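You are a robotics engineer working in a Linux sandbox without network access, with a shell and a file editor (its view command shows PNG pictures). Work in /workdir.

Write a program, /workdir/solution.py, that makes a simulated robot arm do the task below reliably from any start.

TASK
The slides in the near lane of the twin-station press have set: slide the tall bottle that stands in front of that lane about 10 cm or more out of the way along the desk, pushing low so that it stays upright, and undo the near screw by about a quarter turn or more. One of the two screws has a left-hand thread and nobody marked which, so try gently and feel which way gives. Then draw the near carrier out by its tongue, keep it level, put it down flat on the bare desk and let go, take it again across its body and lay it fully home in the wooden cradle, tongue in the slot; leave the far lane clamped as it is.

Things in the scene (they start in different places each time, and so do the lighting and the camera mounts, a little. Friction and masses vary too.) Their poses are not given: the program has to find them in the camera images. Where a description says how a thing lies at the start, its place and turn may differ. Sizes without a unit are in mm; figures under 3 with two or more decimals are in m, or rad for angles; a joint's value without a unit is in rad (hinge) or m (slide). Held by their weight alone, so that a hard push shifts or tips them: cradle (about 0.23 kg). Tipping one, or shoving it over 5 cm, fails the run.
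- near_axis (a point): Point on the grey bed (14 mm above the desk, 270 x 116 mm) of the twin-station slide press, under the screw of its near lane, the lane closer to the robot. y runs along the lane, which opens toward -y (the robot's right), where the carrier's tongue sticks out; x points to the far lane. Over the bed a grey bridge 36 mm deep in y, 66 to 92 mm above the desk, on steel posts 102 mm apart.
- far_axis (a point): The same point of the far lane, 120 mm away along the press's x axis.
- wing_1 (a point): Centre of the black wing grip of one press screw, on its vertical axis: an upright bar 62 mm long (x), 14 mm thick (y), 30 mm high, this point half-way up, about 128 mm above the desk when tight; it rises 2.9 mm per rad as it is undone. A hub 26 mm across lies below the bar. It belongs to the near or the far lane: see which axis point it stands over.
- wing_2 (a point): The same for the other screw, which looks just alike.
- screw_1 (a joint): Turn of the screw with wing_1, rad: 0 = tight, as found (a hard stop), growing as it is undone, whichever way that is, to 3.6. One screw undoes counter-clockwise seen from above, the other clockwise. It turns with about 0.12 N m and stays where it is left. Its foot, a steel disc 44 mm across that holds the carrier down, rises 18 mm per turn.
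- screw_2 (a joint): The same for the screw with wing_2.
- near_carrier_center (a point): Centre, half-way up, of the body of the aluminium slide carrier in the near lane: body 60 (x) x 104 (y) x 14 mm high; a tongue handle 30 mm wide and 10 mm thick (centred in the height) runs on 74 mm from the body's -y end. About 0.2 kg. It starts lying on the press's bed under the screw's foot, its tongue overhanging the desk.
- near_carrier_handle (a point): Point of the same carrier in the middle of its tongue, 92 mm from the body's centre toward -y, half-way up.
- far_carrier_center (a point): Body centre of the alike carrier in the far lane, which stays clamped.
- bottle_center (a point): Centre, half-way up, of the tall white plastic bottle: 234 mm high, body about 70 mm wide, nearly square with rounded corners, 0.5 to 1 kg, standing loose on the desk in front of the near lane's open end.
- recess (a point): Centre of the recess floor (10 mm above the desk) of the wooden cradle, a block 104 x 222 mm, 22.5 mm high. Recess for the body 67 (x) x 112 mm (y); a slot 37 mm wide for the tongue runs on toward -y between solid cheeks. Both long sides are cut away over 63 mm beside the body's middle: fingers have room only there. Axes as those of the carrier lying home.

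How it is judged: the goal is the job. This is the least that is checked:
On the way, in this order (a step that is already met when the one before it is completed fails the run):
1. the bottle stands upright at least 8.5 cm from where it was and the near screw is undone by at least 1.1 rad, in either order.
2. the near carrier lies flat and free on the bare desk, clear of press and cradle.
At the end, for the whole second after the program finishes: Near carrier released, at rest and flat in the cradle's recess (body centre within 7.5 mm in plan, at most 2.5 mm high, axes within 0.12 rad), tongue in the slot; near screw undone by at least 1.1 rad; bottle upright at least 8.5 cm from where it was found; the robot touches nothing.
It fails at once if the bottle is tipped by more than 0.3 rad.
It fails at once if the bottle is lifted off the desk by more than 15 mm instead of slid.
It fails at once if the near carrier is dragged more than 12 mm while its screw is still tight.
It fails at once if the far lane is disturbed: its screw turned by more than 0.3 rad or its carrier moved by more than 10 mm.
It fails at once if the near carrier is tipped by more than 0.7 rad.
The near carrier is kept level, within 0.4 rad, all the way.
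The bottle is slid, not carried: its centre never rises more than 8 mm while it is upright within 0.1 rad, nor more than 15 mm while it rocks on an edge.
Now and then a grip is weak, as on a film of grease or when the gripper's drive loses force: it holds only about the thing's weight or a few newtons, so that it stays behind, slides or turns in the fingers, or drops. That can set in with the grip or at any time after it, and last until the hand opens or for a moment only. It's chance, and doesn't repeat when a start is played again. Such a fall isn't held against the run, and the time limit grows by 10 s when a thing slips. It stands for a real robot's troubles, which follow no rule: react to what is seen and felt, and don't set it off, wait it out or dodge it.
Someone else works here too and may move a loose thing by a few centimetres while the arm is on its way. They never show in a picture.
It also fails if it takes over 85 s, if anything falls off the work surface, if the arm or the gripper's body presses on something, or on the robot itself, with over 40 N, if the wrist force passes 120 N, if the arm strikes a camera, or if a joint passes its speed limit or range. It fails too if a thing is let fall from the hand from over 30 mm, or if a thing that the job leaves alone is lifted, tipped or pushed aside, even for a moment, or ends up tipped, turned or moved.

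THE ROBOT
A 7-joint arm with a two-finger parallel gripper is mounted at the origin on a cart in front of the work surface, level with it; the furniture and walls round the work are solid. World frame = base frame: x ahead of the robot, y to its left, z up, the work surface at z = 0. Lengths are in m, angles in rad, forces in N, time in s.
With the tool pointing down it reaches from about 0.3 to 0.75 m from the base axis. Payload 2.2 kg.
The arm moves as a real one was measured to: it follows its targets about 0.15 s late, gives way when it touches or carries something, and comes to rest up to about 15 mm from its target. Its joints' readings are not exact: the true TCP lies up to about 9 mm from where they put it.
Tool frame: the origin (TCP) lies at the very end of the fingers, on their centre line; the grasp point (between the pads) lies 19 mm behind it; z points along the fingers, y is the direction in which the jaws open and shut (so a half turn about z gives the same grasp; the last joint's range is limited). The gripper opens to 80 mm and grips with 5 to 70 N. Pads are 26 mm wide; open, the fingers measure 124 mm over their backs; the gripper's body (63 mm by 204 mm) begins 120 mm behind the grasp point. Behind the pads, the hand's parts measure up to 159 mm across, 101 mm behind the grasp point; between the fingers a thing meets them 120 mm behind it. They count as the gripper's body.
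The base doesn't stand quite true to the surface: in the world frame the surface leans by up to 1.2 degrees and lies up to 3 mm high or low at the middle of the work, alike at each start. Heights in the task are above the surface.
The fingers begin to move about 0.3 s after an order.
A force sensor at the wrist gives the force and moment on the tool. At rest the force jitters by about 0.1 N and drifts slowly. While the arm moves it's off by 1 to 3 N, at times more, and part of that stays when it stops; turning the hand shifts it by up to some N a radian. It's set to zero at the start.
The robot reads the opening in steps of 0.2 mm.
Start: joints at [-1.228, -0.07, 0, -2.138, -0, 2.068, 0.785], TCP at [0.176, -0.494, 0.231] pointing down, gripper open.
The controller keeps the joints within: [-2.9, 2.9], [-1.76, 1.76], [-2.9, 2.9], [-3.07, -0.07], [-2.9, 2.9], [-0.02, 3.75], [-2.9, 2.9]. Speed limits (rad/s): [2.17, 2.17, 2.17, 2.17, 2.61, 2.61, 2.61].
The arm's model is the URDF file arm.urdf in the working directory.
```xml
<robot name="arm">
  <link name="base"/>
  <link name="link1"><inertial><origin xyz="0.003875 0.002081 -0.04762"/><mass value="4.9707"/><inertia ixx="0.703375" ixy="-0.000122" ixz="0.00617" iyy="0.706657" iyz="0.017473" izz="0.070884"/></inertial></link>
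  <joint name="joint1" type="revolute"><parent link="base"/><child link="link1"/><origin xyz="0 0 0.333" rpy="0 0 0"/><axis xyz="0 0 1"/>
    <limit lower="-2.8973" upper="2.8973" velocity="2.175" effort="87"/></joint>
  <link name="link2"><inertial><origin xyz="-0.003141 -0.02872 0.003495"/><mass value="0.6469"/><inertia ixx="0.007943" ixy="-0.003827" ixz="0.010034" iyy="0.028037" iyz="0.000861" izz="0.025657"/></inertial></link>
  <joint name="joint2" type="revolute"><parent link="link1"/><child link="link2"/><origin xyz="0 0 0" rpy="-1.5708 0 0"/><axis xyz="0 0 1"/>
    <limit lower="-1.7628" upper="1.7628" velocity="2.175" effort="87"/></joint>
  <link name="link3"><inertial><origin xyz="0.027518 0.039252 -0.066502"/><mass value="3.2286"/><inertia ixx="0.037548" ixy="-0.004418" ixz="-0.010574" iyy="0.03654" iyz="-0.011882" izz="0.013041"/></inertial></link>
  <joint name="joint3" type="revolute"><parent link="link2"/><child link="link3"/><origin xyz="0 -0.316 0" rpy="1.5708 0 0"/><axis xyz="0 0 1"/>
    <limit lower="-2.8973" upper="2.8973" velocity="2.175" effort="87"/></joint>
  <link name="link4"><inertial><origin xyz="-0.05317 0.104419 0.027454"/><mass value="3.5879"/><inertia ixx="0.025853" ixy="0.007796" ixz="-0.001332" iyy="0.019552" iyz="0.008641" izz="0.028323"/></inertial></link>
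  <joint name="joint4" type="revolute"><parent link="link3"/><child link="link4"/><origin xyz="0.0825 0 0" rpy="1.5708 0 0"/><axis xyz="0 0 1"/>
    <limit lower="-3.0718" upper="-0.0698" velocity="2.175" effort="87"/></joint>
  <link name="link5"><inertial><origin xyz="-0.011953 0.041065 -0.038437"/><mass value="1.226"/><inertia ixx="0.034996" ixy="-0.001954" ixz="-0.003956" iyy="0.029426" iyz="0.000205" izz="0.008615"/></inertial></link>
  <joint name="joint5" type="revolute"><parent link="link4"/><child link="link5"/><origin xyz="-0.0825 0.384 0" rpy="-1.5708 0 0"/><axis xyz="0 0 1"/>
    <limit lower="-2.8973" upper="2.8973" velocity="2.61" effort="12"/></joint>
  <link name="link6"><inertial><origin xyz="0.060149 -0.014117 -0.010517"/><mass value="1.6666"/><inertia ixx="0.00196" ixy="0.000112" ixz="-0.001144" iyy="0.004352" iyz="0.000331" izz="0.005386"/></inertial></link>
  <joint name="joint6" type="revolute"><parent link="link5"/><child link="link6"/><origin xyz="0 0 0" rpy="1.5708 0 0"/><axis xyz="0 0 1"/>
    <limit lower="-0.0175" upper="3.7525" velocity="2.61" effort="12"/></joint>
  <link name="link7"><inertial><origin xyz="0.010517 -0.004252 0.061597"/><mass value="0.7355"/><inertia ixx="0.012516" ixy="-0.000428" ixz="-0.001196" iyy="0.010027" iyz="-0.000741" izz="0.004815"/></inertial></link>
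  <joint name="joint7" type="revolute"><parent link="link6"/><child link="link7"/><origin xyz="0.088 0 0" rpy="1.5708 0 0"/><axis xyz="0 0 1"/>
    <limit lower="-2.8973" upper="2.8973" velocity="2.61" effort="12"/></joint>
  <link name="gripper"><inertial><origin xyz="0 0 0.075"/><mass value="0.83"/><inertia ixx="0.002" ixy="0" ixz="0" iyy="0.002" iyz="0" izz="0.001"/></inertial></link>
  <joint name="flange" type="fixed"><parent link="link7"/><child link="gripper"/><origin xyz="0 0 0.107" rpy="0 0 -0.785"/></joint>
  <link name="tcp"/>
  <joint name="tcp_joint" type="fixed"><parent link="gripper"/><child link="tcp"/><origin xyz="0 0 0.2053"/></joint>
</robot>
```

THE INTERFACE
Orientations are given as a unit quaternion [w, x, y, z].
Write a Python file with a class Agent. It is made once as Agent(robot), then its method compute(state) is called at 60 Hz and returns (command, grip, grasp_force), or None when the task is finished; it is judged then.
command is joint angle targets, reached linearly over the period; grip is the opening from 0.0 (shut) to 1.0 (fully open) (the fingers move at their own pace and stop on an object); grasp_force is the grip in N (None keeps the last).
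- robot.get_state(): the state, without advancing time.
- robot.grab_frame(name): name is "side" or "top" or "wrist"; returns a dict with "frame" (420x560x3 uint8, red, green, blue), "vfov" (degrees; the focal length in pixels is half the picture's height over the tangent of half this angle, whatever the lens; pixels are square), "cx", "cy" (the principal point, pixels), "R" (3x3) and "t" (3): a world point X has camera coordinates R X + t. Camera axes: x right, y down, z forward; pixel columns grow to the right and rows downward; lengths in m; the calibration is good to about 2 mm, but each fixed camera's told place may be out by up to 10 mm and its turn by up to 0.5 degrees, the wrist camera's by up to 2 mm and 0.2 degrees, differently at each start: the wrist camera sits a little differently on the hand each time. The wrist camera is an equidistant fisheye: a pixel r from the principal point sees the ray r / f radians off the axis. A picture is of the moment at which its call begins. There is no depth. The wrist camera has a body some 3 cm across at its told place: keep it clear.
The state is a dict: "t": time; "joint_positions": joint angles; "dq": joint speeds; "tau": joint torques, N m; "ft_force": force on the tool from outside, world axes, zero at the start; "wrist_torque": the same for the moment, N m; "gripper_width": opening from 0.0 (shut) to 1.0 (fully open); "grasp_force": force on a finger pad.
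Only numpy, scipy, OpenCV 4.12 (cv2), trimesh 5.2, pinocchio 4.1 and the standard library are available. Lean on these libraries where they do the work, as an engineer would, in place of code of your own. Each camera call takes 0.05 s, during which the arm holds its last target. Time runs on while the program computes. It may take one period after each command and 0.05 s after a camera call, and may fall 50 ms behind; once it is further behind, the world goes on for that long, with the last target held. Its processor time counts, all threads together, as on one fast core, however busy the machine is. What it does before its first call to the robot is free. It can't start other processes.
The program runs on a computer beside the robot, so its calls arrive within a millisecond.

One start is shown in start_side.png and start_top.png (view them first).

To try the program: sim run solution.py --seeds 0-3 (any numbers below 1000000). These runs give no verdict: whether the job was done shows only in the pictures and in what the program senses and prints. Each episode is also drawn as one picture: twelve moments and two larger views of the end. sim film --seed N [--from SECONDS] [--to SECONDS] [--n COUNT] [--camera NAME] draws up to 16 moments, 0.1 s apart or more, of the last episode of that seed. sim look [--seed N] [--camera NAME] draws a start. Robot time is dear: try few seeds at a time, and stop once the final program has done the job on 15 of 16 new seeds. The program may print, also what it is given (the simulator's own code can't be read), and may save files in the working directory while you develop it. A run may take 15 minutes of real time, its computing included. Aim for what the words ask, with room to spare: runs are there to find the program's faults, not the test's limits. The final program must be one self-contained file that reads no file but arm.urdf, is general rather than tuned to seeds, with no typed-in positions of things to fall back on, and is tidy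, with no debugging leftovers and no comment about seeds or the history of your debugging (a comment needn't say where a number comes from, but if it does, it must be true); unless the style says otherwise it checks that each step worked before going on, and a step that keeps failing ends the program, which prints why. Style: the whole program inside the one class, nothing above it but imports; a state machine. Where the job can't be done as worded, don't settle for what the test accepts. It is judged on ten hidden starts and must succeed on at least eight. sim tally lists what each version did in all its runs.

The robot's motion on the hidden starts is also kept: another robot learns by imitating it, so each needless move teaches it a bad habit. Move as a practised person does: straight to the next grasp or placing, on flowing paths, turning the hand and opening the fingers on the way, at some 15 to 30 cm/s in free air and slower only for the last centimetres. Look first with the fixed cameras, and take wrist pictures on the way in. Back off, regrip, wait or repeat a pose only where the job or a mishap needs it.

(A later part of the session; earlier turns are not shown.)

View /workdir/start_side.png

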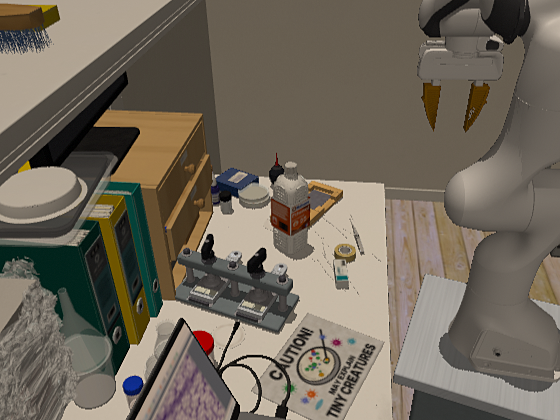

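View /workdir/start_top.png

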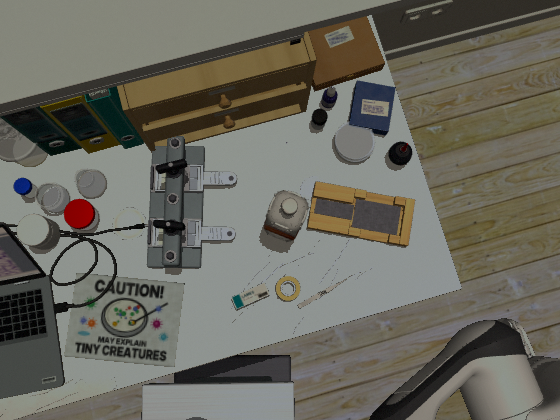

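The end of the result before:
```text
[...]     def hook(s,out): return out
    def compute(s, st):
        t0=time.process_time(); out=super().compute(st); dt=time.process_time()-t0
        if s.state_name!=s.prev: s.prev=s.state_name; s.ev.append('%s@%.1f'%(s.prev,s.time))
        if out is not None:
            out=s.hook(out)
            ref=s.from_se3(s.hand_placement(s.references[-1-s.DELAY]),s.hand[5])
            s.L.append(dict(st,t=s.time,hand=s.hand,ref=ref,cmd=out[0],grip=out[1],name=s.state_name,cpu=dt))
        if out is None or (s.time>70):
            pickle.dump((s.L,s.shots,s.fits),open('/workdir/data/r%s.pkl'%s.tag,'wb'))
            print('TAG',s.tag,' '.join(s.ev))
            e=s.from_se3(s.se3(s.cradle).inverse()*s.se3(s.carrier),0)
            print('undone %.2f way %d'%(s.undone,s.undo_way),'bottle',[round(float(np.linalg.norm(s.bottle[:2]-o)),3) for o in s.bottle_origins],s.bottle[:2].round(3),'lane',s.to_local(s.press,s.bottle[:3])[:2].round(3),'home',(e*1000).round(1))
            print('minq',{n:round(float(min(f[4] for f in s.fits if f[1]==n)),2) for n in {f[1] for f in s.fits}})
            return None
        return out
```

```bash
cd /workdir && sed -n 1000,1120p solution.py; cat dev/arm.py dev/clr.py dev/an.py dev/tv.py
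```

```text
        layers, layer_of = np.unique(np.c_[heights, edges[:, 6:9]], axis=0, return_inverse=True)
        views = {z: self.plan_view(picture, guess, z, half + border, step) for z in set(heights)}
        maps = np.array([views[layer[0]] @ layer[1:].astype(np.float32) for layer in layers])
        windows = np.lib.stride_tricks.sliding_window_view(maps, 2 * half + 1, axis=(1, 2))
        count = int(np.ceil(turn * radius / (2 * step)))
        best, best_score = guess, -np.inf
        for angle in np.linspace(-turn, turn, 2 * count + 1):
            pose = self.shifted(guess, turn=angle)
            seen = self.visible(model, pose, picture)
            run, seen = model.run[seen & (model.run >= 0)], seen[source]
            R = self.rotation(pose)[:2]
            cell, normal = edges[seen, :3] @ R.T / step + border, edges[seen, 3:6] @ R.T
            inner, outer = (np.round(cell + k * normal).astype(int).T for k in (-1, 1))
            contrast = windows[layer_of[seen], inner[0], inner[1]]
            contrast -= windows[layer_of[seen], outer[0], outer[1]]
            contrast = cv2.patchNaNs(np.clip(contrast, -1, 1, out=contrast).reshape(len(contrast), -1), 0)
            fixed = len(contrast) - 3 * len(run)
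            score = contrast[:fixed].sum(0)
            if len(run):
                members = (np.unique(run)[:, None] == run).astype(np.float32)
                shared = np.linalg.norm(members @ contrast[fixed:].reshape(3, len(run), -1), axis=0)
                score = 3 * score + np.minimum(shared, members.sum(1, keepdims=True)).sum(0)
            score /= np.sqrt(fixed + len(run))
            if score.max() > best_score:
                dx, dy = step * (np.unravel_index(score.argmax(), 2 * half + 1) - half)
                pose[:3] += dx, dy, pose[3] * dy - pose[4] * dx
                best, best_score = pose, score.max()
        return best

    def refine(self, model, picture, pose, freedom):
        """Fit the model's edges to the picture's. Returns the pose and the share that agree."""
        start, pose = pose, pose.copy()
        for span in (6, 4, 2, 2):
            seen = self.visible(model, pose, picture)
            edges, run = model.edges[seen], model.run[seen]
            points = self.to_world(pose, edges[:, :3])
            pixels = self.project(picture, points)
            outward = edges[:, 3:6] @ self.rotation(pose).T
            upright = (edges[:, 9] > 0) & (np.abs(edges[:, 3:5]).min(1) > 0.5)
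            tangent = np.where(upright[:, None], [0, 0, 1.0], np.cross([0, 0, 1.0], outward))
            along, out = (self.project(picture, points + 1e-4 * v) - pixels for v in (tangent, outward))
            normal = along[:, ::-1] * [1, -1] / np.linalg.norm(along, axis=1)[:, None]
            normal *= np.sign((normal * out).sum(1))[:, None]

            offsets = np.arange(-span - 1.5, span + 1.6, 0.5)
            colours = self.sample(picture, pixels[:, None] + offsets[:, None] * normal[:, None])
            across = colours[:, np.abs(offsets) <= max(span / 2, 1.5)]
            tones = np.clip(np.nan_to_num(across[:, 0] - across[:, -1]) @ self.TONES.T, -2, 2)
            for k in set(run) - {-1}:
                shared = tones[run == k].mean(0)
                edges[run == k, 6:9] = shared @ self.TONES / max(np.linalg.norm(shared), 0.5)
            profile = np.einsum("nkc,nc->nk", colours, edges[:, 6:9])
            drop, offsets = profile[:, :-4] - profile[:, 4:], offsets[2:-2]
            in_view = np.isfinite(drop[:, len(offsets) // 2])
            peaks = (drop[:, 1:-1] >= drop[:, :-2]) & (drop[:, 1:-1] > drop[:, 2:])
            drop = np.nan_to_num(drop)
            merit = peaks * np.minimum(drop[:, 1:-1], 0.8) / (1 + (offsets[1:-1] / span) ** 2)
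            k = merit.argmax(1) + 1
            a, b, c = (drop[np.arange(len(k)), k + i] for i in (-1, 0, 1))
            found = in_view & (merit.max(1) > 0) & (b > 0.25)
            miss = offsets[k] + 0.25 * np.clip((c - a) / np.maximum(2 * b - a - c, 1e-6), -1, 1)

            jacobian = np.stack([
                ((self.project(picture, self.to_world(pose + d, edges[:, :3])) - pixels) * normal).sum(1)
                for d in 1e-5 * np.eye(6)], 1) / 1e-5
            prior, change = 1 / np.square(freedom), np.zeros(6)
            for scale in (span, span / 2, span / 4):
                weight = found / (1 + ((miss - jacobian @ change) / scale) ** 2)
                change = np.linalg.solve(jacobian.T * weight @ jacobian + np.diag(prior),
                                         jacobian.T * weight @ miss + prior * (start - pose))
            pose += change
        agree = found & (np.abs(miss - jacobian @ change) < 1.2)
        return pose, agree.sum() / max(in_view.sum(), 40)

    def match(self, model, picture, guess, reach, turn, step, freedom):
        return self.refine(model, picture, self.search(model, picture, guess, reach, turn, step), freedom)

    def locate(self, model, picture, guess, reach, turn, step=0.003, freedom=None):
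        """The thing's pose near the guess, or None if the picture does not show it there."""
        freedom = freedom or (self.STANDING if picture.fisheye else self.IN_PLAN)
        pose, share = self.match(model, picture, guess, reach, turn, step, freedom)
        return pose if share > 0.42 else None
import numpy as np, pinocchio as pin
from u import *
from collections import deque
np.set_printoptions(precision=2,suppress=True,linewidth=150)
m=pin.buildModelFromUrdf('/workdir/arm.urdf'); d=m.createData(); G=m.getFrameId('gripper'); TCP=m.getFrameId('tcp')
Kq=np.array([40,30,50,25,35,25,10.]); Dq=np.array([4,6,5,5,3,2,1.]); Kx=np.repeat([750,15.],3); Dx=np.repeat([37,2.],3)
jac=lambda q,f: pin.computeFrameJacobian(m,d,q,f,pin.LOCAL_WORLD_ALIGNED).copy()
class Arm:
    def __init__(s,q,k=1): s.q=q.copy(); s.v=0*q; s.buf=deque([q.copy()]*4); s.qf=q.copy(); s.F=k*np.array([.8,1,.7,.9,.8,.9,.5]); s.f=np.zeros(7)
    def step(s,c):
        s.buf.append(c.copy()); c=s.buf.popleft(); h=1/240
        J=jac(s.q,G); K=np.diag(Kq)+J.T*Kx@J; D=np.diag(Dq)+J.T*Dx@J
        M=pin.crba(m,d,s.q); M=np.triu(M)+np.triu(M,1).T+0.06*np.eye(7); A=np.linalg.inv(M+h*D)
        for _ in range(4):
            s.qf+=(c-s.qf)*0.12
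            v=A@(M@s.v+h*(K@(s.qf-s.q)-3*J[2]-np.array([.25,0,.35,-.4,0,0,0])+s.f))
            for it in range(4):
                for j in range(7):
                    fn=min(max(s.f[j]-v[j]/(h*A[j,j]),-s.F[j]),s.F[j]); v=v+A[:,j]*h*(fn-s.f[j]); s.f[j]=fn
            s.v=v; s.q=s.q+h*v
if __name__=='__main__':
  P,L=pickle.load(open('/workdir/data/survey.pkl','rb')); qd=np.array([l[1] for l in L]); pp=np.array([l[2] for l in L])
  mv=np.r_[False,np.abs(np.diff(pp,axis=0)).max(1)>0]; ends=np.where(mv[:-1]&~mv[1:])[0]
  def trial(ff,kp,ki,kc,sig=0.002,k=1,lag=5,dyn=1):
    a=Arm(qd[0],k); s=np.zeros(7); I=np.zeros(7); E=[]; Fc=np.array([.8,1,.7,.9,.8,.9,.5]); V=[]
    ref=qd.copy()
    for i in range(1,len(qd)): ref[i]=ref[i-1]+(qd[i]-ref[i-1])*0.3
    for i in range(2,len(qd)):
        r=ref[i]; v=(r-ref[i-1])*60; acc=(r-2*ref[i-1]+ref[i-2])*3600; e=ref[max(i-lag,0)]-a.q
        J=jac(r,G); K=np.diag(Kq)+J.T*Kx@J; D=np.diag(Dq)+J.T*Dx@J
        s=np.clip(s+v/60/sig+kc*e/60,-1,1); I=np.clip(I+ki*(K@e)/60,-2,2)
        tq=ff*Fc*s+3*J[2]+D@v+dyn*(pin.rnea(m,d,r,v,acc).copy()-pin.computeGeneralizedGravity(m,d,r))+I
        a.step(r+np.linalg.solve(K,tq)+kp*e); E.append(jac(a.q,TCP)@e*1000); V.append(jac(a.q,TCP)@a.v*1000)
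    E=np.array(E); V=np.array(V); print((ff,kp,ki,kc,sig,k,lag,dyn),'rms',np.sqrt((E**2).mean(0)),'end',np.sqrt((E[ends+8]**2).mean(0)),'late',np.sqrt((E[ends+40]**2).mean(0)),'v %.1f'%np.abs(V[ends+40,:3]).mean())
  from multiprocessing import Pool
  with Pool(4) as p: p.starmap(trial,[(0,0,0,0),(.9,0,0,0),(0,0,3,0),(.9,0,2,0),(.9,0.3,2,0),(.9,0,3,0),(.9,0,2,200),(.9,0,2,500),(.7,0,2,200),(.9,0,2,200,0.0005),(.9,0,2,200,.002,.7),(.9,0,2,200,.002,1.3),(.9,0,2,200,.002,1,6),(.9,0,2,200,.002,1,7),(.9,.3,3,200,.001,1,6),(.9,.6,3,200,.001,1,6)])
from tv import *
for n in sys.argv[1:]:
    L,S,F=pickle.load(open(f'/workdir/data/run{n}.pkl','rb'))
    A.press=[f[3] for f in F if f[1]=='press'][-1]; b0=[f[3] for f in F if f[1]=='bottle' and S[f[0]]['fisheye']][-1]; b1=[f[3] for f in F if f[1]=='bottle'][-1]
    cs=[f[3] for f in F if f[1]=='cradle']; A.cradle=cs[0]; A.bottle=b0; A.press_seen_by={'top':F[0][3]}; A.map_obstacles(A.develop(S[0],False)); A.cradle=cs[-1]; print('   cradle',[((c-cs[0])[:2]*1e3).round().tolist() for c in cs[1:]])
    pts=np.vstack([A.rectangle(*A.PALM[:2],z,A.DARK,10)[:,:3] for z in (139,170,205)]); out={}
    for l in L:
        b=b1
        if l['name']=='push_bottle':
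            if l['grasp_force']>0.1 or out.get('c'): out['c']=1; continue
            b=b0
        w=A.to_world(l['hand'],pts); w=w[w[:,2]<.2]
        if len(w): out[l['name']]=min(out.get(l['name'],999),round(float(A.plan_gap(w[:,:2],b,A.BOTTLE).min()*1e3)))
    c=[f[3] for f in F if f[1]=='carrier' and S[f[0]]['st']=='grip_body'][0]
    q=np.array([l['joint_positions'] for l in L]); mz=np.array([l['wrist_torque'][2] for l in L if l['name']=='undo_screw'])
    print(n,{k:v for k,v in out.items() if 1<v<90 or v<1},'spot gaps',(np.ravel(A.carrier_gaps(c[:2],c[5]))*1e3).round(),'b-obst %.3f'%A.obstacle_gap(b1[:2]),'q4 %.2f q7 %.2f %.2f Mz %.2f'%(q[:,3].min(),q[:,6].min(),q[:,6].max(),np.abs(mz).max()), [(S[f[0]]['st'],f[1],round(float(f[4]),2)) for f in F if f[4]<.6])
from tv import *
L,S,F=pickle.load(open(f'/workdir/data/run{sys.argv[1]}.pkl','rb'))
t0,t1=(float(sys.argv[2]),float(sys.argv[3])) if len(sys.argv)>2 else (0,99)
L=[l for l in L if t0<=l['t']<=t1]; g=lambda k: np.array([l[k] for l in L]); t=g('t'); h=g('hand'); e=(h-g('ref'))*1000
plot([('xyz',h[:,:3]),('speed',np.linalg.norm(np.gradient(h[:,:3],t,axis=0),axis=1)),('epos',e[:,:3]),('erot',e[:,3:]),('dq',g('dq')),('F',g('ft_force')),('Mz',g('wrist_torque')[:,2]),('Mxy',g('wrist_torque')[:,:2]),('w/pad',np.c_[g('grip')*80,g('gripper_width')*80,g('grasp_force')])],'../pics/a.png',t)
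print('q range',g('joint_positions').min(0),g('joint_positions').max(0)); print('gaps',[(round(a,2),round(b,3),round(c,3)) for a,b,c in zip(t.tolist(),np.diff(t).tolist(),g('cpu').tolist()) if b>0.07])
ims={}
for k,n,g0,p,q,ok,mask in F:
    s=S[k]
    if not t0<=s['time']<=t1: continue
    print(k,'%.1f'%s['time'],s['st'],n,p,'q %.2f'%q,'' if ok else 'REJECT','d',((p-g0)*1000).round(1))
    im=ims.setdefault(k,big(s,1)); draw(im,A.develop(s,s['fisheye']),getattr(M,n),p,1,(0,255,0) if ok else (0,0,255)); cv2.putText(im,'%d %.1f %s'%(k,s['time'],s['st']),(5,15),0,.5,(0,255,255))
if ims: sheet(ims.values(),4 if len(ims)>9 else 3,'../pics/b.png')
import time,sys
from u import *
np.set_printoptions(precision=4,suppress=True,linewidth=170); cv2.setNumThreads(1)
exec(open('/workdir/solution.py').read()); import os; os.chdir('/workdir')
A=Agent(None); M=A.models; os.chdir('dev')
def draw(im,pic,model,pose,s,col=(0,255,0)):
    e=model.edges[A.visible(model,pose,pic)]
    for u in A.project(pic,A.to_world(pose,e[:,:3])): cv2.circle(im,tuple(int(v) for v in np.round((u+.5)*s-.5)),1,col,-1)
def big(shot,s): return cv2.resize(shot['frame'][...,::-1],None,fx=s,fy=s,interpolation=cv2.INTER_CUBIC)
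def loc(name,pic,g,reach,turn,step=0.003,fr=None,quiet=False):
    m=getattr(M,name); t=time.process_time(); p0=A.search(m,pic,np.array(g,float),reach,turn,step) if np.any(reach) else np.array(g,float); t1=time.process_time()
    p,q=A.refine(m,pic,p0,fr or (A.STANDING if pic.fisheye else A.IN_PLAN))
    if not quiet: print('  %-8s'%name,p,'q %.2f  %d+%d ms'%(q,(t1-t)*1e3,(time.process_time()-t1)*1e3))
    return p
mdl=pin.buildModelFromUrdf('../arm.urdf'); dat=mdl.createData()
def hand(q):
    pin.framesForwardKinematics(mdl,dat,q); T=dat.oMf[mdl.getFrameId('tcp')]; return A.from_se3(pin.SE3(T.rotation*[1,-1,-1],T.translation),1)
def wrist(s):
    p=A.develop(s,True); A.hide_fingers(p,hand(s['state']['joint_positions']),s['state']['gripper_width']*.08); return p
def sheet(ims,n,path):
    ims=list(ims); ims+=[ims[0]*0]*(-len(ims)%n); cv2.imwrite(path,np.vstack([np.hstack(ims[i:i+n]) for i in range(0,len(ims),n)]))
def local(s,pose,z,xr,yr,k=8):
    p=A.develop(s,True); x,y=np.meshgrid(np.arange(*xr,1/k),np.arange(yr[1],yr[0],-1/k)); uv=A.project(p,A.to_world(np.array(pose,float),np.stack([x,y,x*0+z],-1)/1000)).astype(np.float32)
    im=cv2.remap(s['frame'],uv,None,cv2.INTER_CUBIC)[...,::-1].copy(); im=cv2.convertScaleAbs(im,alpha=250/np.percentile(im,99)); im[::10*k,::k]=(0,0,255); im[::k,::10*k]=(0,0,255); return im
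def masked(S,f):
    pic=A.develop(S[f[0]],S[f[0]]['fisheye']); pic.log[np.unpackbits(f[6]).reshape(420,560)>0]=np.nan; return pic
```

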